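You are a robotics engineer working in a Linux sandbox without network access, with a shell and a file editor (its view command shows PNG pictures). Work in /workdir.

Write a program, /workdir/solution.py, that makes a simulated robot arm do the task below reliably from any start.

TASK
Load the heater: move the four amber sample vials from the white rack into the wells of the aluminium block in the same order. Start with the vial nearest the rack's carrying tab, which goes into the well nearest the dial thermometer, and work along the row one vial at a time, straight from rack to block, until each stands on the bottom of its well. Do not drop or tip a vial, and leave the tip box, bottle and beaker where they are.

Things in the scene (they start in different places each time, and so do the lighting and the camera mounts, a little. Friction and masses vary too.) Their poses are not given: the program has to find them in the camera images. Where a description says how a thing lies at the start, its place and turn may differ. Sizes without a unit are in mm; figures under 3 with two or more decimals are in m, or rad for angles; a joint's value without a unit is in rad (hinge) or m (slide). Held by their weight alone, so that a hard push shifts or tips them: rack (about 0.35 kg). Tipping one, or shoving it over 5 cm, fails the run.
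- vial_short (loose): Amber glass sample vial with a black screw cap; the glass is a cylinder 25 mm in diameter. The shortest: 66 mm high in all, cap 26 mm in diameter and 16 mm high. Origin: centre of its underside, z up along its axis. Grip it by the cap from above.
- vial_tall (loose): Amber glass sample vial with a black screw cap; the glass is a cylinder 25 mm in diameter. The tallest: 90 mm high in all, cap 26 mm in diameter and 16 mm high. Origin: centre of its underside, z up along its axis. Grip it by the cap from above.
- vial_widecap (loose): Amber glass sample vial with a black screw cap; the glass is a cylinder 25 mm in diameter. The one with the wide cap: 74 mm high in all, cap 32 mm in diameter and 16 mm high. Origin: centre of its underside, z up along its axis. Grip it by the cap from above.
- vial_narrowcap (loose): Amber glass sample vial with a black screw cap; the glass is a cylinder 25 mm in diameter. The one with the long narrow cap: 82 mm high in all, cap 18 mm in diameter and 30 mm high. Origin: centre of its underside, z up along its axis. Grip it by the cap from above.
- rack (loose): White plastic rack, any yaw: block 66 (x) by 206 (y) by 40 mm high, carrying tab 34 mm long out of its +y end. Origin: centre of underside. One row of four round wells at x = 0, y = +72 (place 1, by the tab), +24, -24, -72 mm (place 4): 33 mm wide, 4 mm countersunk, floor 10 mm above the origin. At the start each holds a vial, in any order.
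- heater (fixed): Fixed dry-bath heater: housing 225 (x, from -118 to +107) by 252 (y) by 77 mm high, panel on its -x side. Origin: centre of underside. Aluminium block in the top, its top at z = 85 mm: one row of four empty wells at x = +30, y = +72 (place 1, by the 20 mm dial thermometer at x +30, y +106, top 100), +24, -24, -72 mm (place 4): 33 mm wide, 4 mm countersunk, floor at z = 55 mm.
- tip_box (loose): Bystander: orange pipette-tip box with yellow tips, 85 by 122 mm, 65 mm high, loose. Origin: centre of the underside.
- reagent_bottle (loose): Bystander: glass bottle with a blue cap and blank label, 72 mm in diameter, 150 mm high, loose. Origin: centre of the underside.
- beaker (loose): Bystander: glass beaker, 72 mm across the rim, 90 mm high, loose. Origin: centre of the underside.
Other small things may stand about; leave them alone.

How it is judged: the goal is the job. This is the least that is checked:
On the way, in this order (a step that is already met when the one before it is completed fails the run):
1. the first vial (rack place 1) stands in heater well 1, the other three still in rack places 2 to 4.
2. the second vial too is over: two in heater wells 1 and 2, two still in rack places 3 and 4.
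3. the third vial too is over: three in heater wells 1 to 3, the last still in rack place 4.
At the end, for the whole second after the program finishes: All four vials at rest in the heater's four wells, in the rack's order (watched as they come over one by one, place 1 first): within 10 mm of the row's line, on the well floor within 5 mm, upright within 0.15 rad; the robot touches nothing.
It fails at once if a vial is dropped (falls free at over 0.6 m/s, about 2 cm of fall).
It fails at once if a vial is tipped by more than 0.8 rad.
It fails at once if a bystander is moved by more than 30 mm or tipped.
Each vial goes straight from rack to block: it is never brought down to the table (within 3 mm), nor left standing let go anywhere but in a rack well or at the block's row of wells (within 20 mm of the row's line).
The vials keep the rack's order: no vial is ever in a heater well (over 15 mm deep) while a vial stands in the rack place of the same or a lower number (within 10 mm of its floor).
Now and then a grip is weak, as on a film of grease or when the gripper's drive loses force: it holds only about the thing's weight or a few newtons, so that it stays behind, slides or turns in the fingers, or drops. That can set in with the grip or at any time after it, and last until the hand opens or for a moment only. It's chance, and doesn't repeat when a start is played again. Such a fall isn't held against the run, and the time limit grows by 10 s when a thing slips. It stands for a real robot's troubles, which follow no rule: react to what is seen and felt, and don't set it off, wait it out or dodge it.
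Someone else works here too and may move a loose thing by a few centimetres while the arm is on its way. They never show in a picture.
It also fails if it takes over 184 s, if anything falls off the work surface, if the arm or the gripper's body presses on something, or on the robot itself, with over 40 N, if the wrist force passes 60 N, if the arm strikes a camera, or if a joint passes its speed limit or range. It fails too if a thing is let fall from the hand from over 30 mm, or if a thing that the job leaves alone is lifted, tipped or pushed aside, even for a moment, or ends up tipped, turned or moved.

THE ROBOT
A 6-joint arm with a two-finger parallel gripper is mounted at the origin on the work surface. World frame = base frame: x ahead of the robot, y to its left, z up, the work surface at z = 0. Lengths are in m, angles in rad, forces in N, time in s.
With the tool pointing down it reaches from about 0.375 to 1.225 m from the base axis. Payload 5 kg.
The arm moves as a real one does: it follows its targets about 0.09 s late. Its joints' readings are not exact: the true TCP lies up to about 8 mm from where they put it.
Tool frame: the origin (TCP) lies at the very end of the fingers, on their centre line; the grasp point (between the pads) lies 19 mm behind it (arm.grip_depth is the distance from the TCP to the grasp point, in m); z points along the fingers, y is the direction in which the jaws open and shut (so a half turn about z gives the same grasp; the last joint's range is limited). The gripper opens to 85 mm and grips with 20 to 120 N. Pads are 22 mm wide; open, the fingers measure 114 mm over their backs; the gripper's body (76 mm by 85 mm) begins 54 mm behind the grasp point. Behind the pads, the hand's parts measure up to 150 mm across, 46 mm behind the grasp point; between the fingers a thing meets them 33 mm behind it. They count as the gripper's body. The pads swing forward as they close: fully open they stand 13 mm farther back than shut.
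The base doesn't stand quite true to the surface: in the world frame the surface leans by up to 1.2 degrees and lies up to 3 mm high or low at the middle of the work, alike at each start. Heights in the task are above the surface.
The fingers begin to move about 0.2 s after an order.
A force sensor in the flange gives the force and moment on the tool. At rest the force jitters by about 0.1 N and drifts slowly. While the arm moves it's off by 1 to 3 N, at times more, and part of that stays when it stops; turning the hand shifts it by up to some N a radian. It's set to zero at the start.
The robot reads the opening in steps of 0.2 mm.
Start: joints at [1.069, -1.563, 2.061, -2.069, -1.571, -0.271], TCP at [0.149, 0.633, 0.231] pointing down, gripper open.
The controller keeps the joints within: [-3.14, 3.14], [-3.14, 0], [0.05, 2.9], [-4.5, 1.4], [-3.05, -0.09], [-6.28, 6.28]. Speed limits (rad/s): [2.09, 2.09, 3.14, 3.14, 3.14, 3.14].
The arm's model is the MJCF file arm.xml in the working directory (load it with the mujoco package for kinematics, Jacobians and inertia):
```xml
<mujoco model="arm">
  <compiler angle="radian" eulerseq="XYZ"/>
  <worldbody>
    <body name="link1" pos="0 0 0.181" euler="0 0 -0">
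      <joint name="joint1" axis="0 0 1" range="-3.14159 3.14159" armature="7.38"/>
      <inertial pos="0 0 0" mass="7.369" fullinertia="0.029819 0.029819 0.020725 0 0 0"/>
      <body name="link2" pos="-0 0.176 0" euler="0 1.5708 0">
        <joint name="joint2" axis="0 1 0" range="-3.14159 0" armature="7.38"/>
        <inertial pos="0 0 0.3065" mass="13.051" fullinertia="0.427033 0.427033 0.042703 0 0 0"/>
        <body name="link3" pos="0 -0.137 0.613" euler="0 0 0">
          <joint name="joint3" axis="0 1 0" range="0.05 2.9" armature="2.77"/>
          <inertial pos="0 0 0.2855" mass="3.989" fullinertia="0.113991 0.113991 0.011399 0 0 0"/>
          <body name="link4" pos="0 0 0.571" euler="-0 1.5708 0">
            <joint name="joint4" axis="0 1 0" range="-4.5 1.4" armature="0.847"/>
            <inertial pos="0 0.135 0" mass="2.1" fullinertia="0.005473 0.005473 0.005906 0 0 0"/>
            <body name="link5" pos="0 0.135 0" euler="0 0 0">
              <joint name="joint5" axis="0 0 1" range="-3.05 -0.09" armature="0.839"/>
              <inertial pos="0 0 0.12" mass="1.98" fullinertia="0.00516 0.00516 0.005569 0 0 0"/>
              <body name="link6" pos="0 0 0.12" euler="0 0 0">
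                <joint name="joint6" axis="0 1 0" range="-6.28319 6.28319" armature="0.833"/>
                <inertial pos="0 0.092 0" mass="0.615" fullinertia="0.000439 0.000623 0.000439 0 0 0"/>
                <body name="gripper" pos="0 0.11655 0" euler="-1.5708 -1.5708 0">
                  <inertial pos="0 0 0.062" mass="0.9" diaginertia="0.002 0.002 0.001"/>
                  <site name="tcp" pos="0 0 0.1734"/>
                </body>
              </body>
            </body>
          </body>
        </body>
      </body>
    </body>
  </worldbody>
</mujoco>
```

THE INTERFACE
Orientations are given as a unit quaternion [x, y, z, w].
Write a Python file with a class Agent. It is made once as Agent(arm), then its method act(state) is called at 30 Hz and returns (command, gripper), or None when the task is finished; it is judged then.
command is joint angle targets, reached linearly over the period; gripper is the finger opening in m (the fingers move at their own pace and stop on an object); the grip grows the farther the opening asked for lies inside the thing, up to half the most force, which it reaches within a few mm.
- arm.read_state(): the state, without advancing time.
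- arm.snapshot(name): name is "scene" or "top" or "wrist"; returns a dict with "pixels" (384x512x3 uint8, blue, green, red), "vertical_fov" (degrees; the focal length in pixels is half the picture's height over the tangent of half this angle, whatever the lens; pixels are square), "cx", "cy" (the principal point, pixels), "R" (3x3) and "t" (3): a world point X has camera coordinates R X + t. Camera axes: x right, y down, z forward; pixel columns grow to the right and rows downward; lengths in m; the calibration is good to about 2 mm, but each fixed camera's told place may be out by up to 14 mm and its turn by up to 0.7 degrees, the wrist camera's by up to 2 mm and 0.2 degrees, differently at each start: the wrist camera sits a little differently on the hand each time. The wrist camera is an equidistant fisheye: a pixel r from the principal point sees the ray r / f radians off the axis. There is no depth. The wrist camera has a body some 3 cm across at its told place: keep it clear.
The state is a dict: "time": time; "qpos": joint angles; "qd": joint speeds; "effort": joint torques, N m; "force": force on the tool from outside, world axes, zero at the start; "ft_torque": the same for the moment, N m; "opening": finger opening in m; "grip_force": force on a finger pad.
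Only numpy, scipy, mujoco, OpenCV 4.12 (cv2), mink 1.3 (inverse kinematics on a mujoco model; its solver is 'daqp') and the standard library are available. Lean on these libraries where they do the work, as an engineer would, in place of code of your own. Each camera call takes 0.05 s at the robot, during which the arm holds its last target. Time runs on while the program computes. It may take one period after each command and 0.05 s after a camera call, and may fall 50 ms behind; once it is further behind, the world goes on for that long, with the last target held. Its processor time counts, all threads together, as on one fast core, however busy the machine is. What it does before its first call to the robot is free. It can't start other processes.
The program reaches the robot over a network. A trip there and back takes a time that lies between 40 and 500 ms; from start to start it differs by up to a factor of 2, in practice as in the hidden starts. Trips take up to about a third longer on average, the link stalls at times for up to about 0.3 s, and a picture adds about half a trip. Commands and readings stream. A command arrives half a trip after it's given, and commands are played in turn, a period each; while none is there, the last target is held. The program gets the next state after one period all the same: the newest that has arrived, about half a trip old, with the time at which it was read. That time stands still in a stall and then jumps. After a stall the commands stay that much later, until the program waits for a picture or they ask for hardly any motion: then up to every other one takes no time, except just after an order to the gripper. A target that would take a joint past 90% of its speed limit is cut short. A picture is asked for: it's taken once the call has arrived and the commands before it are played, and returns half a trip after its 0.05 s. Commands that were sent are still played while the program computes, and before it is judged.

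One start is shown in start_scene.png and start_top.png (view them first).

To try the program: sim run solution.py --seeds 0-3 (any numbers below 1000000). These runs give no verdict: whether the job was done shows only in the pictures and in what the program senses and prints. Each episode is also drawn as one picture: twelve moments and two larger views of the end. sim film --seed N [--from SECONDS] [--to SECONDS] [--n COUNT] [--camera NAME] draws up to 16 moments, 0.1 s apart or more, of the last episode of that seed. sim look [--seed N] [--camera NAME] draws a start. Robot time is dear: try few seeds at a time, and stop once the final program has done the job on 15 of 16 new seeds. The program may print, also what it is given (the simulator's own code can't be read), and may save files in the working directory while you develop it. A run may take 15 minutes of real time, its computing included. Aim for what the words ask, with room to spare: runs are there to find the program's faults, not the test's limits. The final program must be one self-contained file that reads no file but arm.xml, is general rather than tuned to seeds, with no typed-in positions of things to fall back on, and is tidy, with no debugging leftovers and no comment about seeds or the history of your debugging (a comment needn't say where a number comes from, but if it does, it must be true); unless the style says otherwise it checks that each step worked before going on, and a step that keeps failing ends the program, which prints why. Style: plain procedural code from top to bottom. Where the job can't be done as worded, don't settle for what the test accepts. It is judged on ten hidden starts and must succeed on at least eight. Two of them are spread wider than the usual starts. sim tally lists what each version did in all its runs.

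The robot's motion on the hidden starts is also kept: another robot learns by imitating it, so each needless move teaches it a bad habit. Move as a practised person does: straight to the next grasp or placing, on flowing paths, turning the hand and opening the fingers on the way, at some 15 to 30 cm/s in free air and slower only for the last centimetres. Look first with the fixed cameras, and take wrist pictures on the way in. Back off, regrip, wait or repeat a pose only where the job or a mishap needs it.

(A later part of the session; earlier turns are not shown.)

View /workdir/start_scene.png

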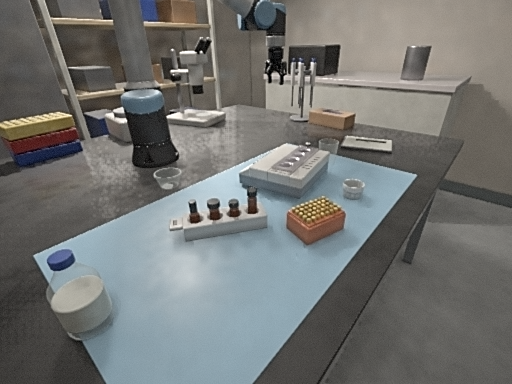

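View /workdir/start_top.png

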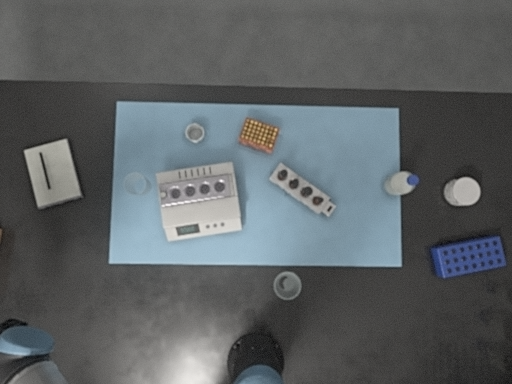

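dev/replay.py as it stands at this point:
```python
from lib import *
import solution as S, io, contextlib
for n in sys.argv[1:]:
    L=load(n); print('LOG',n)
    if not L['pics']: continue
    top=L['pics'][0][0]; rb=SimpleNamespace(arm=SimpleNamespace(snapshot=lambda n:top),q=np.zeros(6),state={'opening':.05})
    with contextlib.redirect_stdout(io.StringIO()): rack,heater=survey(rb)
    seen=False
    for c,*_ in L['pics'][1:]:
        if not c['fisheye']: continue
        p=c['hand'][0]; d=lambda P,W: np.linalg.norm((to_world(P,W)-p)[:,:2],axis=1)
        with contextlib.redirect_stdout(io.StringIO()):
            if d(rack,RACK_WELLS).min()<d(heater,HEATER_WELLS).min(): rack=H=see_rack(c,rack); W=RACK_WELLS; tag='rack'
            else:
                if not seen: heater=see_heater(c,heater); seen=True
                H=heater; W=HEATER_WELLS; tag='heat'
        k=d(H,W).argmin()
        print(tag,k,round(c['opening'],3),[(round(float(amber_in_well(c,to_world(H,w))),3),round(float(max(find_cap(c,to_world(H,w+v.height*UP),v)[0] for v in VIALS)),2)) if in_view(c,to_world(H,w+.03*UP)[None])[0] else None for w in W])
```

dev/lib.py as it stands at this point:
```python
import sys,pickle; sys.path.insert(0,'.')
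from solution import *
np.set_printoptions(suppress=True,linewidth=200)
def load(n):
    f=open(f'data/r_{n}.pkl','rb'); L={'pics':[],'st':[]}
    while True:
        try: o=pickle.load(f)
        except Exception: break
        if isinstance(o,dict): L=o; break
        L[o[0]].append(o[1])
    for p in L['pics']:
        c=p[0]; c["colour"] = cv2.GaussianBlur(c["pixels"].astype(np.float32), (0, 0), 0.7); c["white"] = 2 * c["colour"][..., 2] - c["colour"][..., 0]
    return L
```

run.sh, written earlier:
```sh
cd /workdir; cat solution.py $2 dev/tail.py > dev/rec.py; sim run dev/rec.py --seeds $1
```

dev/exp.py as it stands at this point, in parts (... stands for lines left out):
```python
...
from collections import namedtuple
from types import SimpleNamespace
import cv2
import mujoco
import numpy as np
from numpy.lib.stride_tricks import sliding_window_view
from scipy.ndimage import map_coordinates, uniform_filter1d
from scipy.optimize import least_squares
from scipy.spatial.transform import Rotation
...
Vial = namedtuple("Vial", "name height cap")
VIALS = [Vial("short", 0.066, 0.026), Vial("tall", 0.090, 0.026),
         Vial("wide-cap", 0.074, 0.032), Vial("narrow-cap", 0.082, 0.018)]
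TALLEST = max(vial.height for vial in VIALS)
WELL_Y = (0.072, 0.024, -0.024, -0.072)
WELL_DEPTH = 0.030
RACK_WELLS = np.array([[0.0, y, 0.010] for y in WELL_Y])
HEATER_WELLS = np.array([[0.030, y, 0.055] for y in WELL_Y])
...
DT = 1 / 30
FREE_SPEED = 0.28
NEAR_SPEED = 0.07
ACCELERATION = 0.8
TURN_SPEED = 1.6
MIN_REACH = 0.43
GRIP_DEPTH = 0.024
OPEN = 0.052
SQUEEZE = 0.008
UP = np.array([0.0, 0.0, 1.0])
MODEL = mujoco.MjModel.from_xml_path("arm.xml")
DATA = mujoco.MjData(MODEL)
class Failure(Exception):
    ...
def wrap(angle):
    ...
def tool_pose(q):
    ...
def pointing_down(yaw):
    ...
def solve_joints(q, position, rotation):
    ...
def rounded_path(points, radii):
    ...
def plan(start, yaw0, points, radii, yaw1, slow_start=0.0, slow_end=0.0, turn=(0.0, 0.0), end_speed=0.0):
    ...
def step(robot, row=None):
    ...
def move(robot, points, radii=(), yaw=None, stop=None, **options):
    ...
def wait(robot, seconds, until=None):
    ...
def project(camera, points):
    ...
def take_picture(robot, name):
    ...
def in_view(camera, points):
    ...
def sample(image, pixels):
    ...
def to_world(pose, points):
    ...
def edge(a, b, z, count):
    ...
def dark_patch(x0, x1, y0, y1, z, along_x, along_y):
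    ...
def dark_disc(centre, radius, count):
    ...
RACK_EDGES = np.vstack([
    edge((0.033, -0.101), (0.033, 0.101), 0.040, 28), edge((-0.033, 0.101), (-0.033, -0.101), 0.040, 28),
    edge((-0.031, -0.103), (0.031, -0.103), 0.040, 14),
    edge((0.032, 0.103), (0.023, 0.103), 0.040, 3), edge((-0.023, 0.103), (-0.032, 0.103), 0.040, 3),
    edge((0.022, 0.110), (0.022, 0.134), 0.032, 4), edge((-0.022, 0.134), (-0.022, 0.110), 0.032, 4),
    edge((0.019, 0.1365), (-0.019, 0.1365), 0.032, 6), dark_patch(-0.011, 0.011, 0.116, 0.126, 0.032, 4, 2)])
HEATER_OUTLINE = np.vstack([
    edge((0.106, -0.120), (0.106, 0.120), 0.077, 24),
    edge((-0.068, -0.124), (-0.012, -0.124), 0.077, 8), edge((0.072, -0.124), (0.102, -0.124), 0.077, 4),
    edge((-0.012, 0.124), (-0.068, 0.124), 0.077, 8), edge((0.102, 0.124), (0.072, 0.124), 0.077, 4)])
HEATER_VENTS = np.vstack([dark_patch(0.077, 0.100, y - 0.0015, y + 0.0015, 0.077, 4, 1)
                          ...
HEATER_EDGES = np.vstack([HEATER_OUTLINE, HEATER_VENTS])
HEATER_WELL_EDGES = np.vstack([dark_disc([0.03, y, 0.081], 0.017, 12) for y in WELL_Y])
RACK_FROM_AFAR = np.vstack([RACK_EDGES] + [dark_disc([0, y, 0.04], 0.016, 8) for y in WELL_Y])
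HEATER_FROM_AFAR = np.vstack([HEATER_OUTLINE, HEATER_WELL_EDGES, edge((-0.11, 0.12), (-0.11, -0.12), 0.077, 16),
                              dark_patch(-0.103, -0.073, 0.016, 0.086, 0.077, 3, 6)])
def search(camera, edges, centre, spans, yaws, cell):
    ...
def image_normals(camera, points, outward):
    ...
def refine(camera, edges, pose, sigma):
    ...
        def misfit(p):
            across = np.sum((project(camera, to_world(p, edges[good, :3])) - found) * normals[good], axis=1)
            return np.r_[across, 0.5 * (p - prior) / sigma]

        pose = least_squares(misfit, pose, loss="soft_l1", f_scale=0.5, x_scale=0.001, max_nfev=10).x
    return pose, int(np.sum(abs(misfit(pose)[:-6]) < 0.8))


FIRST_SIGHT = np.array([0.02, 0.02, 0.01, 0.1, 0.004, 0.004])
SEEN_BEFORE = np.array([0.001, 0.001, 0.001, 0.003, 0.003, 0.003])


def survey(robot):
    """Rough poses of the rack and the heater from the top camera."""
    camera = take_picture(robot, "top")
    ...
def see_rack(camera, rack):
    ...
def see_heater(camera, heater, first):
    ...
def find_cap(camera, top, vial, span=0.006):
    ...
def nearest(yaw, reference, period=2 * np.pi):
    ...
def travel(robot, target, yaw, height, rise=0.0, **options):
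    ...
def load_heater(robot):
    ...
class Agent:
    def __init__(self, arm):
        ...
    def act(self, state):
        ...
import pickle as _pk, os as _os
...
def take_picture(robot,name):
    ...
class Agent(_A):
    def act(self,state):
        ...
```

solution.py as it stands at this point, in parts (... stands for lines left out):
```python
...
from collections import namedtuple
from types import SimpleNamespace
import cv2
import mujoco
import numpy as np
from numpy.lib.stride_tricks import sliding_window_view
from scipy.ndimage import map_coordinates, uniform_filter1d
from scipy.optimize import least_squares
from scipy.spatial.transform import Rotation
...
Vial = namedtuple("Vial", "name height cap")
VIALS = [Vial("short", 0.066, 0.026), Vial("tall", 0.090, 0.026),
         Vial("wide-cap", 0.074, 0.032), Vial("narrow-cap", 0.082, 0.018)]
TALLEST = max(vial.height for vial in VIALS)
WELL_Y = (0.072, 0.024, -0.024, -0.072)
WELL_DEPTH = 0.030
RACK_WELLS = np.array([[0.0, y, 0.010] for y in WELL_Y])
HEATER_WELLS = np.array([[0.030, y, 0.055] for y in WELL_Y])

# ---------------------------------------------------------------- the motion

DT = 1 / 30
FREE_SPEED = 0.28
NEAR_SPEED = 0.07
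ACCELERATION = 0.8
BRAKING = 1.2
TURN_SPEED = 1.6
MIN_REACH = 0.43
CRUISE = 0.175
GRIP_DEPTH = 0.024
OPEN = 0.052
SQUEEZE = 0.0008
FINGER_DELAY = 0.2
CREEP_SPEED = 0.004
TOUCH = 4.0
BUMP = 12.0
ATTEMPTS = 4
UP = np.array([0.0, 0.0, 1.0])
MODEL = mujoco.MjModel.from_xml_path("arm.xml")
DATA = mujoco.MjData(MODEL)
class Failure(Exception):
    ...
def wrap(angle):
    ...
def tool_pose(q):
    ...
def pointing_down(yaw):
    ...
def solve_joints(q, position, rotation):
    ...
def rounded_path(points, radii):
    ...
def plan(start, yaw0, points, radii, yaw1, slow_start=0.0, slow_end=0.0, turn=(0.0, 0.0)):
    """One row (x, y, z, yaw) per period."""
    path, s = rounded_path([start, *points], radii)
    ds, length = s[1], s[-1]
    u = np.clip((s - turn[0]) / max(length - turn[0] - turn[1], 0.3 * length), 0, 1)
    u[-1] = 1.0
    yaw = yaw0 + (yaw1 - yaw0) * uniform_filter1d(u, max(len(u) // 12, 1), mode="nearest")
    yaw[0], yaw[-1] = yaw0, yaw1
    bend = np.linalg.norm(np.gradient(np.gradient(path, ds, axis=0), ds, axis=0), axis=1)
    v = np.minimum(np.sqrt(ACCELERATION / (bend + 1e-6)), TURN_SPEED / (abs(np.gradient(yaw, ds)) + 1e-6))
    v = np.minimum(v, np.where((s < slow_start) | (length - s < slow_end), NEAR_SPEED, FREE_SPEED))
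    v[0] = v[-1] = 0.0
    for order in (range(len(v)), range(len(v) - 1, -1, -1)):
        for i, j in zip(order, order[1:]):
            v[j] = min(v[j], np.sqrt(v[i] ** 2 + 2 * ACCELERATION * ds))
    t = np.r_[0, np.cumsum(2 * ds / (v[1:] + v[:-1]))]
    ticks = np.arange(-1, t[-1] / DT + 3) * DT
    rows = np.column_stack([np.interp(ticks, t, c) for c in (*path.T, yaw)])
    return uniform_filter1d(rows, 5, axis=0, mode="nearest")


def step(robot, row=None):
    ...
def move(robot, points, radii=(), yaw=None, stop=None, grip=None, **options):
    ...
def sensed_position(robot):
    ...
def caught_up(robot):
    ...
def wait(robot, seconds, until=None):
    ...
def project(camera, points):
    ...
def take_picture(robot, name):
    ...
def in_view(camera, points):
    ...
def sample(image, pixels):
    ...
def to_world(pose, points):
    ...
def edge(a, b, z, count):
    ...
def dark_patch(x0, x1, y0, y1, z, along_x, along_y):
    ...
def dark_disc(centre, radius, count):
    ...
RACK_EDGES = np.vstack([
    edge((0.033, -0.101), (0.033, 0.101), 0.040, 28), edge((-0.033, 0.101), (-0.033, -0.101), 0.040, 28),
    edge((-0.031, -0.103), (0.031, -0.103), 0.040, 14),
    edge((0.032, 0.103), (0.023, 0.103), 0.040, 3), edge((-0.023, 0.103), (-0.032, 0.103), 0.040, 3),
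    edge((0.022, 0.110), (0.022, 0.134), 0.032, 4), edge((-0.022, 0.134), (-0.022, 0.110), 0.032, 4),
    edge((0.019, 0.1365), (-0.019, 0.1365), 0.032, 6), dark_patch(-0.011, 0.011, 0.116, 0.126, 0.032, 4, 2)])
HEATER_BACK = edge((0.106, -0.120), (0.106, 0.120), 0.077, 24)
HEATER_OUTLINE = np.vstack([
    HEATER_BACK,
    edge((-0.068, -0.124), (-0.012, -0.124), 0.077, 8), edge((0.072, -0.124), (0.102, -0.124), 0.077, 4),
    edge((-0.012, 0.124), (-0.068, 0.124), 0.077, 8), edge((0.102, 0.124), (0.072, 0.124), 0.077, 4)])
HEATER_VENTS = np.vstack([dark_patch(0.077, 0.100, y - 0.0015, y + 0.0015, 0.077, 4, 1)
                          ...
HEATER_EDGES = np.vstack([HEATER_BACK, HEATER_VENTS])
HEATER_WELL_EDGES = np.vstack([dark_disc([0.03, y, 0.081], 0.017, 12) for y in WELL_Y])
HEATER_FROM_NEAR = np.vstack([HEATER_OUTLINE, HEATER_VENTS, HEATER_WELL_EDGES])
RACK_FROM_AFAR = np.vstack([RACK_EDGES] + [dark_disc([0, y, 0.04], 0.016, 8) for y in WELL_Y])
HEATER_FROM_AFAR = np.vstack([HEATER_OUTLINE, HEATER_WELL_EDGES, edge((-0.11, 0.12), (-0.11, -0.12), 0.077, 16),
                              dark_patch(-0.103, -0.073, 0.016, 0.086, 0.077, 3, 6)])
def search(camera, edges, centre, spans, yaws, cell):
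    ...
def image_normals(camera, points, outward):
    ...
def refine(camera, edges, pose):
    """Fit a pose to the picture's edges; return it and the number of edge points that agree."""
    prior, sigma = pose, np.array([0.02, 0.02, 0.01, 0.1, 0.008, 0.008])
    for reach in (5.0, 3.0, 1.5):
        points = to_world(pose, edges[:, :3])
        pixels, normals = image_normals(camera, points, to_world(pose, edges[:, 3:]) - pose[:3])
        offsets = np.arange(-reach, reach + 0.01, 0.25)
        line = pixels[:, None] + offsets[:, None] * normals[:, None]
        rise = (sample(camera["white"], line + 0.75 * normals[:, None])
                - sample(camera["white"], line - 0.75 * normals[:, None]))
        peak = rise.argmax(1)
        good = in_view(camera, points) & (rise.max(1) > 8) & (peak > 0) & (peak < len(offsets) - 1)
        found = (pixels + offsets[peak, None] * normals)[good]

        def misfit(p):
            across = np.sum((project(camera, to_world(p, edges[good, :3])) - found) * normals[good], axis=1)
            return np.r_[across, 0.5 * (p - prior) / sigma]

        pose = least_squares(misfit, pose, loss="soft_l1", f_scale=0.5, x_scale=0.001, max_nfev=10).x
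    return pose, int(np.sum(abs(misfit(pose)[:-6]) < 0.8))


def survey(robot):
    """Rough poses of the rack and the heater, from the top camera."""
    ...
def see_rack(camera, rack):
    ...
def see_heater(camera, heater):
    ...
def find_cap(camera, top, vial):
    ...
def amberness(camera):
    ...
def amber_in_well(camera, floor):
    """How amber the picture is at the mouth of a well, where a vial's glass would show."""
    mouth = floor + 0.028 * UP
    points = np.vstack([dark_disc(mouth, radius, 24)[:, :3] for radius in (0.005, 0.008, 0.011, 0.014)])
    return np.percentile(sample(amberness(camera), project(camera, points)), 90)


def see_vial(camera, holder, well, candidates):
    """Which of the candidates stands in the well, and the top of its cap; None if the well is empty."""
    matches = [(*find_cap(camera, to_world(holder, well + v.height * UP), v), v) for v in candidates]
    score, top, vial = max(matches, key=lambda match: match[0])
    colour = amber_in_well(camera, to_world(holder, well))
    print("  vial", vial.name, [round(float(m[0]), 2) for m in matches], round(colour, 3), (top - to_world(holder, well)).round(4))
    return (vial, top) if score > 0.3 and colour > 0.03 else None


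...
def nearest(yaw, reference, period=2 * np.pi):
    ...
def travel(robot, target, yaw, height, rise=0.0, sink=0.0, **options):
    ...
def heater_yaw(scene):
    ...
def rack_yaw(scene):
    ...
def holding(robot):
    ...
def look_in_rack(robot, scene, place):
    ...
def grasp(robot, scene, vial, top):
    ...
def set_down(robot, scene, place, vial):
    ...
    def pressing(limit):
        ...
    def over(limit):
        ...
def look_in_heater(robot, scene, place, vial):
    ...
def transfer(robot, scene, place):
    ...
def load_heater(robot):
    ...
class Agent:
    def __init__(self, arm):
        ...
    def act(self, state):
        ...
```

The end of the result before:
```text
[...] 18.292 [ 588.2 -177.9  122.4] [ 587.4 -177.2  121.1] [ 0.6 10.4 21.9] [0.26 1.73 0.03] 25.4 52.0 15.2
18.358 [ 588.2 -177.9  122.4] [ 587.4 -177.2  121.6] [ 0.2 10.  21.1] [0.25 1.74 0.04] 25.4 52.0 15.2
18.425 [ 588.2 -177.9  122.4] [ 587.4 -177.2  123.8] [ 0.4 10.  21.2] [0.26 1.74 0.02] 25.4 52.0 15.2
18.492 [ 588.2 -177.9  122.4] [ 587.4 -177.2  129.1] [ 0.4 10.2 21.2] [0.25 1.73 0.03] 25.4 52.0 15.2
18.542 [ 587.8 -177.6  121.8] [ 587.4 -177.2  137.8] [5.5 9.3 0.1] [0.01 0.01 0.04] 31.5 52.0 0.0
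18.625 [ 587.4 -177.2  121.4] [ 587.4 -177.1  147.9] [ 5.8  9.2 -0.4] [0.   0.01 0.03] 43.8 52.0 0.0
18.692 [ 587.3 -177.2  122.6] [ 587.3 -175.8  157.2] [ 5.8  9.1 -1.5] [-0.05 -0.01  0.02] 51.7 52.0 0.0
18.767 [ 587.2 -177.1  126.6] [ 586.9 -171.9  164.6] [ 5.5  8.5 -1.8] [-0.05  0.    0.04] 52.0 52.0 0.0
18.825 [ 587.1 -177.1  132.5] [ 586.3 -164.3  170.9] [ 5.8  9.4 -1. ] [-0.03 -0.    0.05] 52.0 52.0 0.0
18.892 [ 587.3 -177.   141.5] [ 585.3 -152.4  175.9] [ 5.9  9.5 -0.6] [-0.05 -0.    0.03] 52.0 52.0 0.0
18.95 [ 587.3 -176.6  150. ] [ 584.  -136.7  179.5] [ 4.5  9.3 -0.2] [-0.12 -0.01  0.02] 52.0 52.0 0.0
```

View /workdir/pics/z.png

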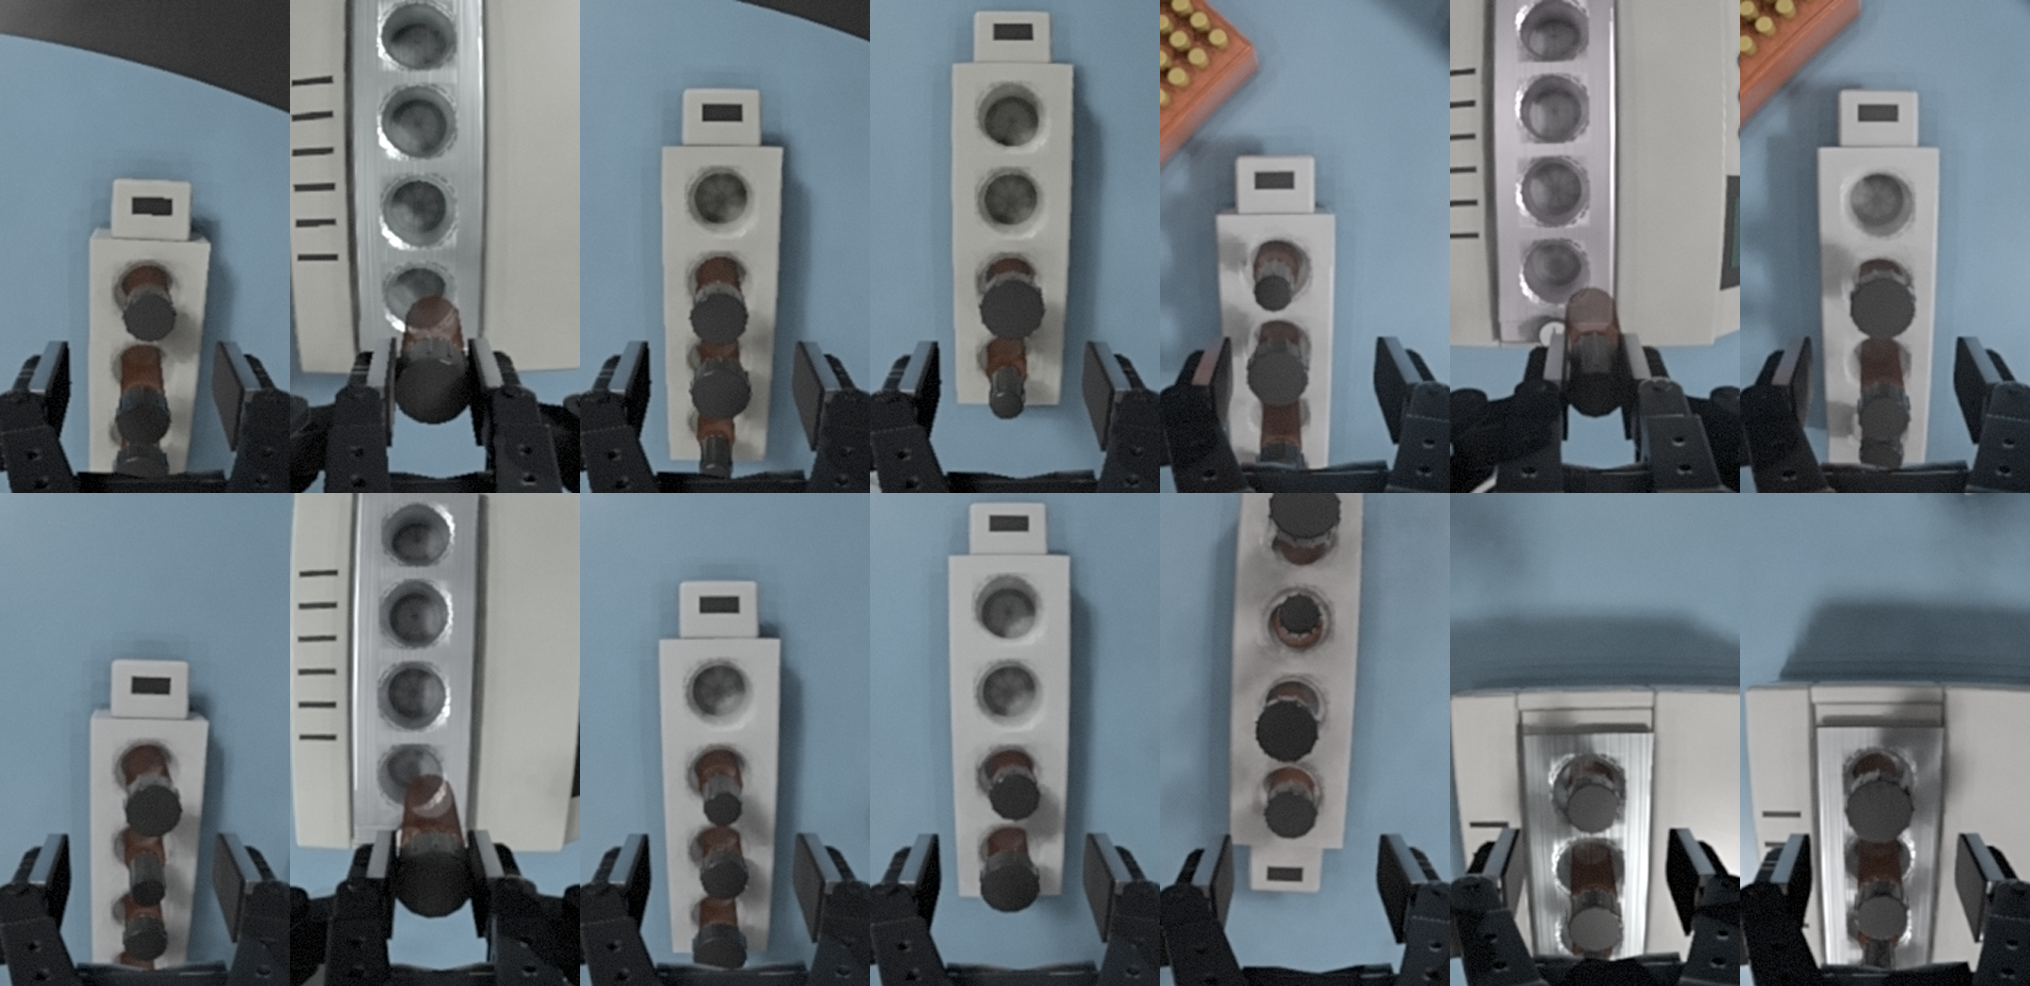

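```bash
cd /workdir; python - <<'E'
s=open('solution.py').read()
def rep(a,b):
    global s
    assert s.count(a)==1,a
    s=s.replace(a,b)
rep('''    mouth = floor + 0.028 * UP
    points = np.vstack([dark_disc(mouth, radius, 24)[:, :3] for radius in (0.005, 0.008, 0.011, 0.014)])
    return np.percentile(sample(amberness(camera), project(camera, points)), 90)
''','''    rings = np.array([dark_disc(floor + WELL_DEPTH * UP, r, 32)[:, :3] for r in (0.007, 0.010, 0.013, 0.016, 0.023)])
    amber = sample(amberness(camera), project(camera, rings))
    return np.percentile(amber[:-1], 95) - np.median(amber[-1])
''')
rep("if score > 0.3 and colour > 0.03","if score > 0.47 or (score > 0.25 and colour > 0.02)")
rep("    v[0] = v[-1] = 0.0\n","    if slow_end:\n        v = np.minimum(v, 0.012 + 6 * (length - s))\n    v[0] = v[-1] = 0.0\n")
rep("NEAR_SPEED = 0.07","NEAR_SPEED = 0.08")
open('solution.py','w').write(s)
E
python dev/replay.py 0 1 2 3 4 5 | cut -c1-90;  bash dev/run.sh 6-11 | grep -v drawn
```

```text
LOG 0
rack 0 0.052 [(0.088, 0.67), (0.098, 0.61), (0.014, 0.71), (0.085, 0.49)]
heat 0 0.024 [(0.1, 0.17), (0.001, 0.23), (0.002, 0.25), (-0.0, 0.0)]
rack 1 0.052 [(-0.0, 0.26), (0.11, 0.68), (0.017, 0.69), (0.005, 0.69)]
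heat 1 0.016 [(0.008, 0.32), (0.091, 0.31), (0.002, 0.25), (0.001, 0.35)]
rack 2 0.052 [(-0.0, 0.29), (0.002, 0.37), (0.088, 0.63), (0.006, 0.76)]
heat 2 0.024 [(0.039, 0.58), (0.131, 0.26), (0.092, 0.33), (0.002, 0.29)]
rack 3 0.052 [None, (-0.0, 0.32), (-0.0, 0.36), (0.061, 0.7)]
heat 3 0.03 [None, (0.066, 0.21), (0.003, 0.3), (0.086, 0.27)]
heat 3 0.052 [None, (0.068, 0.28), (0.143, 0.5), (0.082, 0.56)]
LOG 1
rack 0 0.052 [(0.071, 0.64), (0.072, 0.67), (0.011, 0.7), (0.066, 0.61)]
heat 0 0.031 [(0.063, 0.22), (-0.0, 0.31), (-0.001, 0.28), (-0.002, 0.2)]
rack 1 0.052 [(0.002, 0.23), (0.078, 0.58), (0.012, 0.71), (0.012, 0.62)]
heat 1 0.017 [(0.008, 0.37), (0.071, 0.17), (0.0, 0.34), (-0.001, 0.27)]
rack 2 0.052 [(0.002, 0.34), (0.002, 0.38), (0.083, 0.51), (0.011, 0.61)]
heat 2 0.025 [(0.017, 0.29), (0.093, 0.3), (0.065, 0.2), (-0.001, 0.33)]
rack 3 0.052 [None, (0.002, 0.34), (0.002, 0.39), (0.073, 0.64)]
heat 3 0.024 [None, None, (0.002, 0.28), (0.063, 0.19)]
heat 3 0.052 [None, None, (0.141, 0.42), (0.054, 0.4)]
LOG 2
rack 0 0.052 [(0.119, 0.61), (0.172, 0.42), (0.03, 0.26), None]
heat 0 0.025 [(0.104, 0.2), (-0.003, 0.17), (-0.002, 0.33), (-0.002, 0.09)]
rack 1 0.052 [(0.002, 0.34), (0.119, 0.6), (0.12, 0.46), (0.151, 0.33)]
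rack 2 0.052 [(0.002, 0.31), (0.002, 0.36), (0.093, 0.61), (0.155, 0.41)]
LOG 3
rack 0 0.052 [(0.108, 0.68), (0.062, 0.72), (0.087, 0.5), (0.072, 0.52)]
LOG 4
rack 0 0.052 [(0.067, 0.63), (0.059, 0.52), (0.106, 0.3), None]
heat 0 0.017 [(0.008, 0.14), (0.007, 0.43), (0.008, 0.41), (0.008, 0.08)]
rack 1 0.052 [(0.001, 0.32), (0.034, 0.65), (0.097, 0.49), (0.013, 0.37)]
LOG 5
rack 0 0.052 [(0.112, 0.64), (0.139, 0.49), (0.137, 0.41), None]
heat 0 0.025 [(0.111, 0.05), (-0.001, 0.33), (-0.001, 0.34), (-0.001, 0.14)]
rack 1 0.052 [(0.001, 0.16), (0.116, 0.53), (0.113, 0.41), (0.158, 0.36)]
rack 2 0.052 [(0.001, 0.26), (0.002, 0.21), (0.105, 0.6), (0.111, 0.5)]
seed 6: ran (39.38 s, 0.38 s of it while the program computed)
  peaks (forces smoothed over 0.04 s; joint_speed as a share of its limit): {'wrist_N': 25.52, 'joint_speed': 0.39}
  printed:
    LOG 9
    rack [0.575 0.251 0.    5.515 0.    0.   ] 0.58
    heater [ 0.556 -0.189  0.    -0.07   0.     0.   ] 0.57
    rack [ 0.5841  0.2547  0.0076  5.4907  0.0169 -0.0128] 0.57 69
      vial short [0.69, -0.61, -0.11, 0.41] 0.108 [-0.0032 -0.0022  0.066 ]
      grip 5.8417 0.02563 5.9
    heater [ 0.561  -0.1873  0.0042 -0.0892  0.0011  0.0112] 0.5 73
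      seat 10.6167 -0.0003 -0.001 [-5.9 -6.6 12.3] 1.9 12.404592633247375
    The short vial stands in well 1.
    rack [ 0.5834  0.254   0.0081  5.4903  0.0197 -0.0078] 0.68 83
      vial tall [0.69, 0.18, 0.33] 0.114 [ 0.0019 -0.0021  0.09  ]
      grip 15.3667 0.02563 9.0
      seat 19.2833 -0.0001 -0.001 [-3.8 -6.2 10.8] 0.5 12.138729840517044
    The tall vial stands in well 2.
    rack [ 0.5835  0.2533  0.0074  5.4892  0.0056 -0.0052] 0.47 63
      vial narrow-cap [-0.09, 0.57] 0.116 [0.0001 0.0006 0.082 ]
      grip 24.0333 0.017475 10.5
      seat 28.0583 -0.0008 -0.0013 [-3.7 -6.8  5.4] 0.0 12.403308302164078
    The narrow-cap vial stands in well 3.
    rack [ 0.5835  0.2528  0.0078  5.4897  0.0039 -0.0024] 0.36 50
      vial wide-cap [0.7] 0.075 [-0.0023 -0.001   0.074 ]
      grip 32.7 0.031455 9.0
      seat 36.575 0.0009 -0.001 [-4.1 -5.9  5.3] -1.3 12.452054768800735
    The wide-cap vial stands in well 4.
      vial wide-cap [0.61] 0.084 [-0.001   0.0008  0.074 ]
    True
seed 7: ran (42.01 s, 0.35 s of it while the program computed)
  peaks (forces smoothed over 0.04 s; joint_speed as a share of its limit): {'wrist_N': 25.06, 'joint_speed': 0.39}
  printed:
    LOG 7
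    rack [ 0.577 -0.269  0.     4.573  0.     0.   ] 0.59
    heater [0.535 0.205 0.    0.175 0.    0.   ] 0.58
    rack [ 0.5795 -0.2725  0.0007  4.5534  0.0016  0.0055] 0.49 62
      vial tall [0.22, 0.64, 0.12, 0.34] 0.113 [-0.0007 -0.0001  0.09  ]
      grip 7.1917 0.025397 11.1
    heater [ 0.5432  0.2093  0.0073  0.1536  0.002  -0.0032] 0.42 81
      seat 12.6583 -0.0002 -0.001 [-4.8 -2.9 10.2] 0.7 12.25867822766304
    The tall vial stands in well 1.
    rack [ 0.5799 -0.2727  0.0011  4.5545  0.002   0.    ] 0.61 74
      vial narrow-cap [0.0, -0.4, 0.54] 0.118 [ 0.     -0.0007  0.082 ]
      grip 17.7333 0.017475 8.6
      seat 21.8333 0.0005 -0.001 [-5.5 -4.7 15.6] 0.0 13.058664500713348
    The narrow-cap vial stands in well 2.
    rack [ 0.5797 -0.2728  0.0018  4.5538  0.0039 -0.0027] 0.66 82
      vial short [0.6, -0.15] 0.108 [ 0.0003 -0.0018  0.066 ]
      grip 26.775 0.025397 10.3
      seat 30.7167 0.0004 -0.001 [-6.4 -4.  13.1] 0.0 12.348338216543198
    The short vial stands in well 3.
    rack [ 0.5791 -0.2731  0.0014  4.5532  0.0036 -0.0008] 0.45 60
      vial wide-cap [0.68] 0.083 [0.0013 0.0006 0.074 ]
      grip 35.4083 0.031688 5.1
      seat 39.225 -0.0005 -0.001 [-5.8 -4.3  8.9] 0.3 12.63211727142334
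    The wide-cap vial stands in well 4.
      vial wide-cap [0.49] 0.087 [ 0.0005 -0.0003  0.074 ]
    True
seed 8: ran (39.23 s, 1.0 s of it while the program computed)
  peaks (forces smoothed over 0.04 s; joint_speed as a share of its limit): {'wrist_N': 25.56, 'joint_speed': 0.46}
  printed:
    LOG 6
    rack [0.524 0.267 0.    1.815 0.    0.   ] 0.62
    heater [ 0.551 -0.203  0.     6.213  0.     0.   ] 0.62
    rack [ 0.5264  0.2715  0.0077  1.8025  0.0018 -0.0078] 0.48 60
      vial short [0.61, 0.08, -0.04, 0.39] 0.117 [ 0.0002 -0.0003  0.066 ]
      grip 6.325 0.02563 9.6
    heater [ 0.5556 -0.1988  0.0019  6.2121  0.0027  0.0037] 0.51 74
      seat 10.75 -0.0001 -0.001 [ 3.   9.6 11. ] 1.2 12.959603872150183
    The short vial stands in well 1.
    rack [ 0.5256  0.2719  0.0075  1.8045 -0.0012 -0.0014] 0.59 71
      vial tall [0.6, 0.19, 0.34] 0.118 [-0.0008 -0.0025  0.09  ]
      grip 15.225 0.02563 9.4
      seat 19.075 0.0004 -0.001 [ 2.7  9.3 13.9] 0.4 13.033564556390047
    The tall vial stands in well 2.
    rack [ 0.5258  0.2725  0.0083  1.8043  0.0075 -0.0023] 0.67 83
      vial wide-cap [0.6, 0.29] 0.092 [-0.0014 -0.0006  0.074 ]
      grip 23.5917 0.031688 6.2
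      seat 27.6417 0.0008 -0.001 [ 1.1  9.8 18.5] -0.2 13.941278010606766
    The wide-cap vial stands in well 3.
    rack [ 0.5261  0.2729  0.0073  1.8036  0.0049 -0.0038] 0.48 66
      vial narrow-cap [0.55] 0.118 [-0.0005 -0.0018  0.082 ]
      grip 32.4417 0.017475 11.5
      seat 36.6083 -0.0003 -0.001 [3.8 9.5 4.5] -0.4 12.585771828889847
    The narrow-cap vial stands in well 4.
      vial narrow-cap [0.47] 0.145 [0.0005 0.0007 0.082 ]
    True
seed 9: ran (38.13 s, 0.26 s of it while the program computed)
  peaks (forces smoothed over 0.04 s; joint_speed as a share of its limit): {'wrist_N': 26.05, 'joint_speed': 0.55}
  printed:
    LOG 8
    rack [ 0.58  -0.139  0.     1.745  0.     0.   ] 0.63
    heater [0.564 0.184 0.    0.209 0.    0.   ] 0.61
    rack [ 0.5677 -0.1516  0.0005  1.7363 -0.0052 -0.0004] 0.6 71
      vial short [0.66, -0.61, -0.23, 0.4] 0.051 [ 0.003  -0.0018  0.066 ]
      grip 6.5083 0.02563 9.4
    heater [0.5555 0.1773 0.0074 0.2044 0.0012 0.0015] 0.36 70
      seat 11.8 -0.0017 -0.0031 [-7.  -0.9  5.7] 0.0 12.150230705738068
    The short vial stands in well 1.
    rack [ 0.5703 -0.1504  0.002   1.7365  0.0027  0.0223] 0.65 79
      vial wide-cap [0.49, 0.68, 0.29] 0.036 [-0.0014 -0.      0.074 ]
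      grip 16.3667 0.031455 11.7
      seat 19.8583 0.0015 -0.001 [-5.9 -0.8 14.4] -0.0 13.08143824338913
    The wide-cap vial stands in well 2.
    rack [ 0.5708 -0.1502  0.001   1.7377 -0.0004 -0.0006] 0.46 65
      vial narrow-cap [-0.36, 0.6] 0.066 [0.0005 0.0002 0.082 ]
      grip 24.2833 0.017475 8.9
      seat 28.1667 -0.0013 -0.0027 [-6.3 -0.6  6. ] -0.1 12.635199129581451
    The narrow-cap vial stands in well 3.
    rack [ 0.5704 -0.1499  0.0008  1.738   0.0003  0.0012] 0.36 51
      vial tall [0.63] 0.043 [-0.002 -0.     0.09 ]
      grip 32.2167 0.025397 10.7
      seat 35.45 -0.0005 -0.001 [-6.9 -0.6  6.3] -0.3 12.1620212495327
    The tall vial stands in well 4.
      vial tall [0.47] 0.037 [ 0.0001 -0.0008  0.09  ]
    True
seed 10: ran (38.15 s, 0.15 s of it while the program computed)
  peaks (forces smoothed over 0.04 s; joint_speed as a share of its limit): {'wrist_N': 31.92, 'joint_speed': 0.26}
  printed:
    LOG 10
    rack [0.543 0.195 0.    4.049 0.    0.   ] 0.59
    heater [ 0.527 -0.205  0.     0.175  0.     0.   ] 0.64
    rack [ 0.5509  0.1929 -0.0014  4.0764 -0.0113 -0.0622] 0.49 61
      vial narrow-cap [0.31, -0.38, -0.09, 0.34] 0.106 [-0.0023 -0.0021  0.0818]
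      grip 5.725 0.017708 4.6
    heater [ 0.5352 -0.2118  0.0015  0.1686 -0.0025  0.0013] 0.48 80
      seat 10.5333 -0.0023 -0.0037 [1.4 0.3 5.6] 0.9 13.420568704605103
    The narrow-cap vial stands in well 1.
    rack [ 0.5512  0.1925  0.0003  4.0777 -0.0146 -0.067 ] 0.59 78
      vial tall [0.35, 0.57, 0.39] 0.089 [-0.0032 -0.0008  0.0898]
      grip 14.5917 0.02563 6.3
      seat 18.55 -0.0014 -0.0027 [ 1.9 -0.6  4.6] -0.2 12.522397935390472
    The tall vial stands in well 2.
    rack [ 0.5483  0.1941  0.0044  4.0744  0.0036 -0.0062] 0.58 72
      vial short [0.37, 0.22] 0.085 [-0.003   0.0001  0.066 ]
      grip 22.875 0.02563 9.5
      seat 26.625 0.0021 -0.001 [2.  0.3 7.8] 1.2 12.669356167316437
    The short vial stands in well 3.
    rack [ 0.5471  0.1948  0.0041  4.0764  0.0009 -0.0024] 0.39 62
      vial wide-cap [0.57] 0.053 [-0.0011 -0.0018  0.074 ]
      grip 31.2833 0.031455 11.4
      seat 35.475 -0.0007 -0.0011 [ 1.6 -0.3  5.6] 0.3 13.066923469305038
    The wide-cap vial stands in well 4.
      vial wide-cap [0.62] 0.074 [0.0003 0.0007 0.074 ]
    True
seed 11: ran (37.08 s, 0.38 s of it while the program computed)
  peaks (forces smoothed over 0.04 s; joint_speed as a share of its limit): {'wrist_N': 28.72, 'joint_speed': 0.28}
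  printed:
    LOG 11
    rack [0.54  0.152 0.    3.316 0.    0.   ] 0.65
    heater [ 0.492 -0.168  0.     6.109  0.     0.   ] 0.65
    rack [0.5595 0.1501 0.0027 3.3173 0.0004 0.0005] 0.43 50
    rack [ 0.5593  0.1501  0.0027  3.3191 -0.0004  0.0012] 0.5 61
      vial narrow-cap [0.07, -0.51, -0.49, 0.57] 0.128 [0.0001 0.0004 0.082 ]
      grip 7.0333 0.017475 9.1
    heater [ 0.5108 -0.1707  0.0018  6.0913  0.0023  0.0055] 0.51 77
      seat 11.2333 -0.0011 -0.0023 [-0.7  3.5  6.6] 1.7 12.9621621966362
    The narrow-cap vial stands in well 1.
    rack [0.5591 0.151  0.0029 3.3187 0.006  0.0022] 0.6 73
      vial short [0.64, 0.23, 0.07] 0.127 [0.0013 0.0012 0.066 ]
      grip 15.2833 0.025397 11.9
      seat 18.5417 -0.0006 -0.001 [-0.3  4.1  7.5] 0.8 12.27639153599739
    The short vial stands in well 2.
    rack [ 0.5592  0.1514  0.0047  3.3179  0.0058 -0.003 ] 0.66 81
      vial wide-cap [0.48, 0.64] 0.099 [ 0.0007 -0.002   0.074 ]
      grip 22.725 0.031688 5.2
      seat 26.1917 0.0013 -0.001 [-2.   5.9 18.7] 0.6 13.601618260145187
    The wide-cap vial stands in well 3.
    rack [ 0.559   0.1527  0.0042  3.319   0.0065 -0.0039] 0.45 59
      vial tall [0.71] 0.129 [ 0.0015 -0.002   0.09  ]
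      grip 30.5833 0.025397 10.7
      seat 34.5167 -0.0006 -0.001 [0.1 3.9 6.3] 0.2 12.169677168130875
    The tall vial stands in well 4.
      vial tall [0.49] 0.147 [0.0005 0.0005 0.09  ]
    True
6 run
```

```bash
cd /workdir; python - <<'E'
import sys; sys.path.insert(0,'dev')
from lib import *
P=load(10)['pics']; Q=load(11)['pics']
rows=[P[i][0]['pixels'][60:330,190:350] for i in (1,3,4,5)]+[Q[1][0]['pixels'][60:330,190:350]]
rows=[cv2.resize(r,None,fx=2.5,fy=2.5,interpolation=cv2.INTER_CUBIC) for r in rows]
cv2.imwrite('pics/z.png',np.hstack(rows))
E
```

View /workdir/pics/z.png

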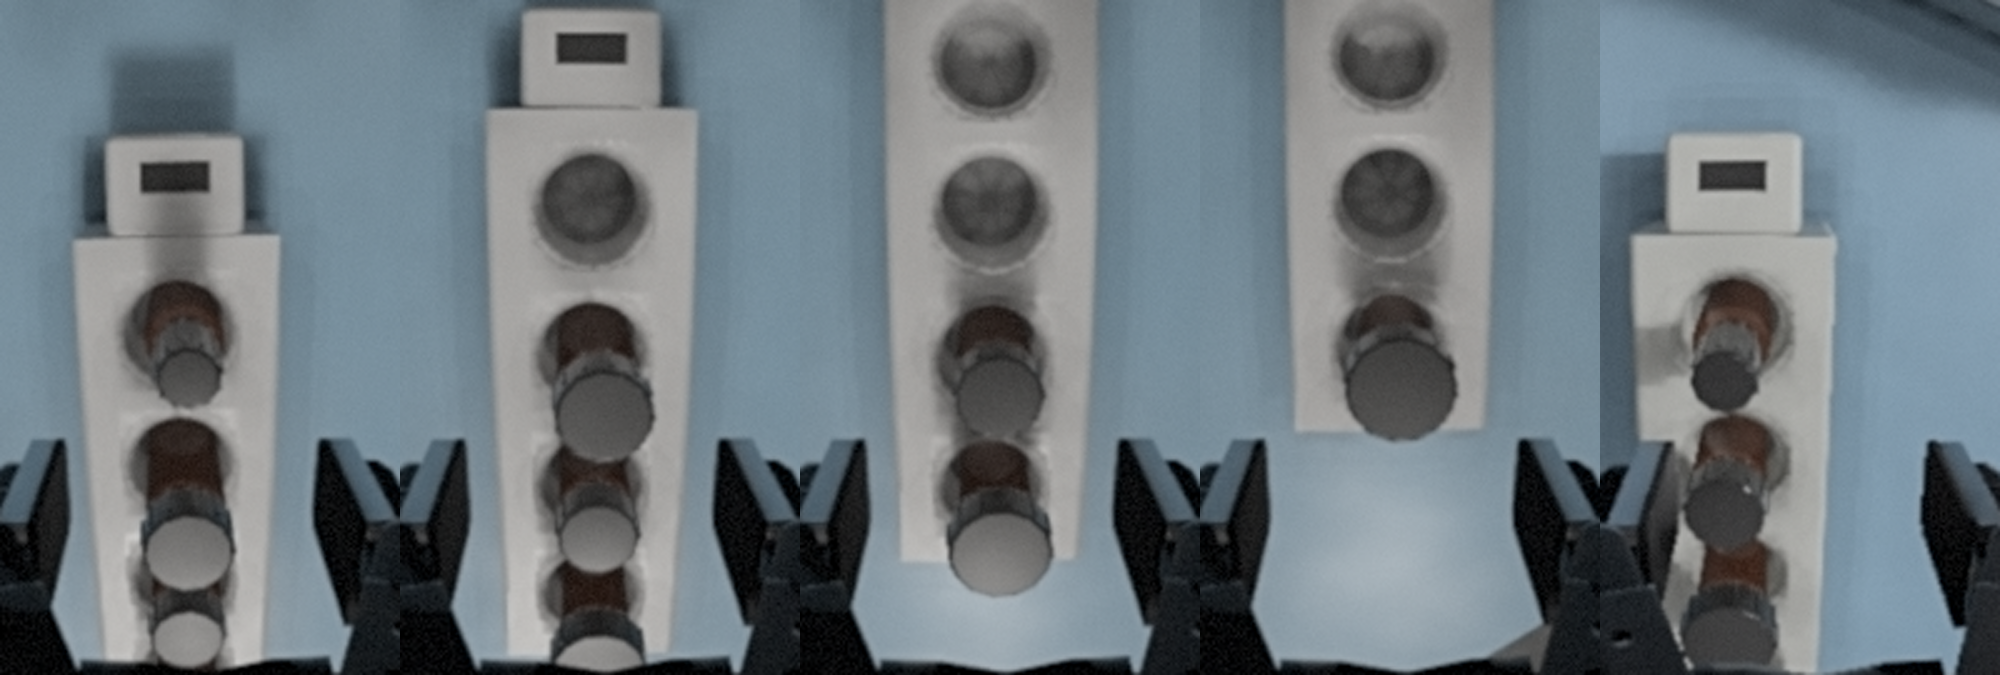

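```bash
cd /workdir; python - <<'E'
s=open('solution.py').read()
def rep(a,b):
    global s
    assert s.count(a)==1,a
    s=s.replace(a,b)
rep("np.array([0.02, 0.02, 0.01, 0.1, 0.008, 0.008])","np.array([0.02, 0.02, 0.01, 0.1, 0.004, 0.004])")
rep("return np.r_[across, 0.5 * (p - prior) / sigma]","return np.r_[np.arcsinh(2 * across), (p - prior) / sigma]")
rep('''loss="soft_l1", f_scale=0.5, x_scale=0.001, max_nfev=10''','''x_scale=0.001, max_nfev=10''')
rep("abs(misfit(pose)[:-6]) < 0.8","abs(misfit(pose)[:-6]) < 1.2")
open('solution.py','w').write(s)
E
cat > dev/bench.py <<'E'
from lib import *
import solution as S, io, contextlib, os
truth={0:'sntw',1:'wnts',6:'stwn',7:'tnsw',8:'swnt',9:'stnw',10:'ntsw',11:'nswt',4:'nw'}
idx={'s':0,'t':1,'w':2,'n':3}
cases=[]
for n,tr in truth.items():
    L=load(n); top=L['pics'][0][0]; rb=SimpleNamespace(arm=SimpleNamespace(snapshot=lambda n:top),q=np.zeros(6),state={'opening':.05})
    with contextlib.redirect_stdout(io.StringIO()): rack,heater=survey(rb)
    for c,*_ in L['pics'][1:]:
        p=c['hand'][0]; d=lambda P,W: np.linalg.norm((to_world(P,W)-p)[:,:2],axis=1)
        if d(rack,RACK_WELLS).min()<d(heater,HEATER_WELLS).min():
            print(n,end=' '); rack=see_rack(c,rack); k=d(rack,RACK_WELLS).argmin(); cases.append((n,k,c,rack,idx[tr[k]]))
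pickle.dump(cases,open('data/cases.pkl','wb'))
groups=np.cumsum([0,28,28,14,6,8,6,2,4,2,4]); names='right left end shoulder tabside tabend slotL slotfar slotR slotnear'.split()
for side in (1,-1):
  R=[]
  for n,k,c,rack,_ in cases:
    if np.sign((c['eye']-c['hand'][0])[:2]@[-np.sin(rack[3]),np.cos(rack[3])])!=side: continue
    o=np.arange(-.003,.003,.0001); P=RACK_EDGES[:,None,:3]+o[:,None]*RACK_EDGES[:,None,3:]
    v=sample(c['white'],project(c,to_world(rack,P.reshape(-1,3)))).reshape(len(P),-1); g=v[:,12:]-v[:,:-12]
    r=o[g.argmax(1)+6]*1000; r[~in_view(c,to_world(rack,RACK_EDGES[:,:3]))|(g.max(1)<8)]=np.nan; R.append(r)
  R=np.array(R); print(side,{m:round(float(np.nanmedian(R[:,a:b])),2) for m,a,b in zip(names,groups,groups[1:])})
E
python dev/bench.py
cat > dev/bench2.py <<'E'
from lib import *
cases=pickle.load(open('data/cases.pkl','rb'))
def fc(camera, top, vial, mode):
    ring = dark_disc(np.zeros(3), vial.cap / 2, 32)
    face_points = np.vstack([0.8 * ring[:, :3], 0.4 * ring[::2, :3]])
    A=np.c_[face_points[:,:2],np.ones(len(face_points))]; Pn=np.eye(len(A))-A@np.linalg.pinv(A)
    grey = camera["colour"][..., 1]
    if 'raw' in mode: grey=cv2.GaussianBlur(camera['pixels'].astype(np.float32).mean(2),(0,0),.5)
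    am=amberness(camera); t0=top
    for cell, count in ((0.0007, 8), (0.0002, 3)):
        shifts = cell * np.arange(-count, count + 1)
        centres = top + np.stack(np.meshgrid(shifts, shifts, [0.0]), -1).reshape(-1, 3)
        _, normals = image_normals(camera, top + ring[:, :3], ring[:, 3:])
        rim = project(camera, centres[:, None] + ring[:, :3])
        o,m,i=(sample(grey, rim + k*normals) for k in (1.2,0,-1.2))
        contrast = abs(o-i)
        if 'ridge' in mode: contrast=abs(o-m)+abs(i-m)
        fp=project(camera, centres[:, None] + face_points)
        face = sample(grey, fp)
        rough=(face@Pn).std(1) if 'plane' in mode else face.std(1)
        scores = np.mean(contrast / (contrast + 10), axis=1) - rough / (20 if 'x2' in mode else 40)
        if 'amber' in mode: scores-=5*sample(am,fp).std(1)
        top = centres[scores.argmax()]
    return scores.max(), top
for mode in ('','plane','plane x2','plane x2 ridge','plane x2 ridge raw','plane x2 raw','plane x2 ridge amber','plane ridge amber raw'):
    M=[];T=[];Em=[]
    for n,k,c,rack,t in cases:
        s=[fc(c,to_world(rack,RACK_WELLS[k]+v.height*UP),v,mode)[0] for v in VIALS]
        M.append(s[t]-max(np.delete(s,t))); T.append(s[t])
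        if k: Em.append(max(fc(c,to_world(rack,RACK_WELLS[k-1]+v.height*UP),v,mode)[0] for v in VIALS))
    print(mode,np.sort(M)[:6].round(2),np.sort(T)[:3].round(2),np.sort(Em)[-3:].round(2))
E
python dev/bench2.py
```

```text
0 rack [ 0.4837 -0.2016  0.0019  0.5097  0.0033  0.0012] 0.59 66
0 rack [ 0.4843 -0.2026  0.0025  0.5096  0.0025  0.0005] 0.7 81
0 rack [ 0.4844 -0.2028  0.0014  0.5099  0.0005  0.0003] 0.49 65
0 rack [ 0.4845 -0.2027  0.001   0.5109  0.0008  0.0003] 0.38 50
1 rack [ 0.5085 -0.1974 -0.001   4.9309  0.0007 -0.0038] 0.57 66
1 rack [ 0.5065 -0.1983  0.0002  4.9313  0.0009 -0.0041] 0.69 80
1 rack [ 0.5062 -0.1989 -0.0002  4.9308  0.0001 -0.0007] 0.48 64
1 rack [ 0.506  -0.1994 -0.0005  4.9292 -0.     -0.0003] 0.37 50
6 rack [ 0.5261  0.2715  0.0071  1.8028  0.0006 -0.0013] 0.48 58
6 rack [ 0.5257  0.272   0.0075  1.8043  0.     -0.0007] 0.59 71
6 rack [ 0.5258  0.2724  0.0084  1.804   0.0019 -0.0005] 0.68 83
6 rack [ 0.5262  0.2728  0.0074  1.8039  0.0013 -0.0011] 0.48 66
7 rack [ 0.5797 -0.2725  0.0006  4.5532  0.0003  0.001 ] 0.49 61
7 rack [ 0.5797 -0.2728  0.0011  4.5543  0.0005  0.0009] 0.61 73
7 rack [ 0.5796 -0.2729  0.0018  4.5538  0.0011 -0.0019] 0.66 82
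7 rack [ 0.5791 -0.2732  0.0014  4.5534  0.0009 -0.0004] 0.45 60
8 rack [ 0.5677 -0.1515  0.0006  1.7362 -0.0005 -0.0007] 0.6 70
8 rack [ 0.5705 -0.1505  0.002   1.737   0.0005  0.0017] 0.65 78
8 rack [ 0.5708 -0.1502  0.001   1.7377 -0.0001 -0.0001] 0.46 64
8 rack [ 0.5704 -0.1499  0.0008  1.738   0.      0.0004] 0.36 51
9 rack [ 0.5841  0.2546  0.0077  5.4912  0.0043 -0.0036] 0.57 65
9 rack [ 0.5836  0.2538  0.0085  5.4909  0.0048 -0.0044] 0.68 83
9 rack [ 0.5833  0.2531  0.0074  5.4897  0.0017 -0.0017] 0.47 62
9 rack [ 0.5834  0.2527  0.0078  5.4901  0.0012 -0.0009] 0.36 50
10 rack [ 0.5485  0.1933  0.0018  4.0765 -0.0028 -0.0041] 0.49 51
10 rack [ 0.5481  0.1937  0.0023  4.076  -0.0023 -0.0027] 0.58 54
10 rack [ 0.5483  0.1938  0.0039  4.0742 -0.0011 -0.0025] 0.6 71
10 rack [ 0.547   0.1948  0.004   4.0763  0.0001 -0.0007] 0.4 62
11 rack [ 0.5595  0.15    0.0029  3.317  -0.0004  0.    ] 0.43 47
11 rack [ 0.5593  0.15    0.0027  3.319  -0.0003  0.0001] 0.5 62
11 rack [0.5591 0.151  0.0029 3.319  0.002  0.0006] 0.6 73
11 rack [ 0.5591  0.1514  0.0048  3.3181  0.0023 -0.0006] 0.66 79
11 rack [ 0.5588  0.1527  0.0042  3.319   0.0019 -0.0006] 0.46 59
4 rack [ 0.6545  0.1592  0.0014  3.6495 -0.0011 -0.0008] 0.44 53
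4 rack [0.6543 0.16   0.002  3.6476 0.003  0.0021] 0.6 69
1 {'right': -0.0, 'left': -0.0, 'end': -0.2, 'shoulder': -0.0, 'tabside': -0.0, 'tabend': 0.5, 'slotL': 0.1, 'slotfar': 1.55, 'slotR': 0.25, 'slotnear': -1.8}
-1 {'right': -0.0, 'left': -0.0, 'end': -0.0, 'shoulder': 0.1, 'tabside': 0.2, 'tabend': -2.05, 'slotL': 0.35, 'slotfar': 2.3, 'slotR': -0.0, 'slotnear': -2.4}
 [0.05 0.1  0.1  0.14 0.16 0.16] [0.4  0.41 0.55] [0.45 0.52 0.56]
plane [0.1  0.14 0.16 0.16 0.16 0.17] [0.55 0.6  0.61] [0.54 0.59 0.61]
plane x2 [0.09 0.13 0.16 0.16 0.17 0.17] [0.5  0.51 0.51] [0.41 0.43 0.47]
plane x2 ridge [0.09 0.11 0.14 0.15 0.15 0.17] [0.5  0.51 0.52] [0.41 0.43 0.47]
plane x2 ridge raw [0.1  0.11 0.15 0.15 0.17 0.17] [0.5  0.51 0.53] [0.41 0.41 0.46]
plane x2 raw [0.11 0.13 0.16 0.17 0.17 0.18] [0.5  0.51 0.51] [0.41 0.41 0.46]
plane x2 ridge amber [0.09 0.1  0.12 0.14 0.15 0.15] [0.49 0.49 0.5 ] [0.41 0.42 0.46]
plane ridge amber raw [0.11 0.11 0.15 0.15 0.15 0.16] [0.59 0.59 0.6 ] [0.54 0.59 0.61]
```

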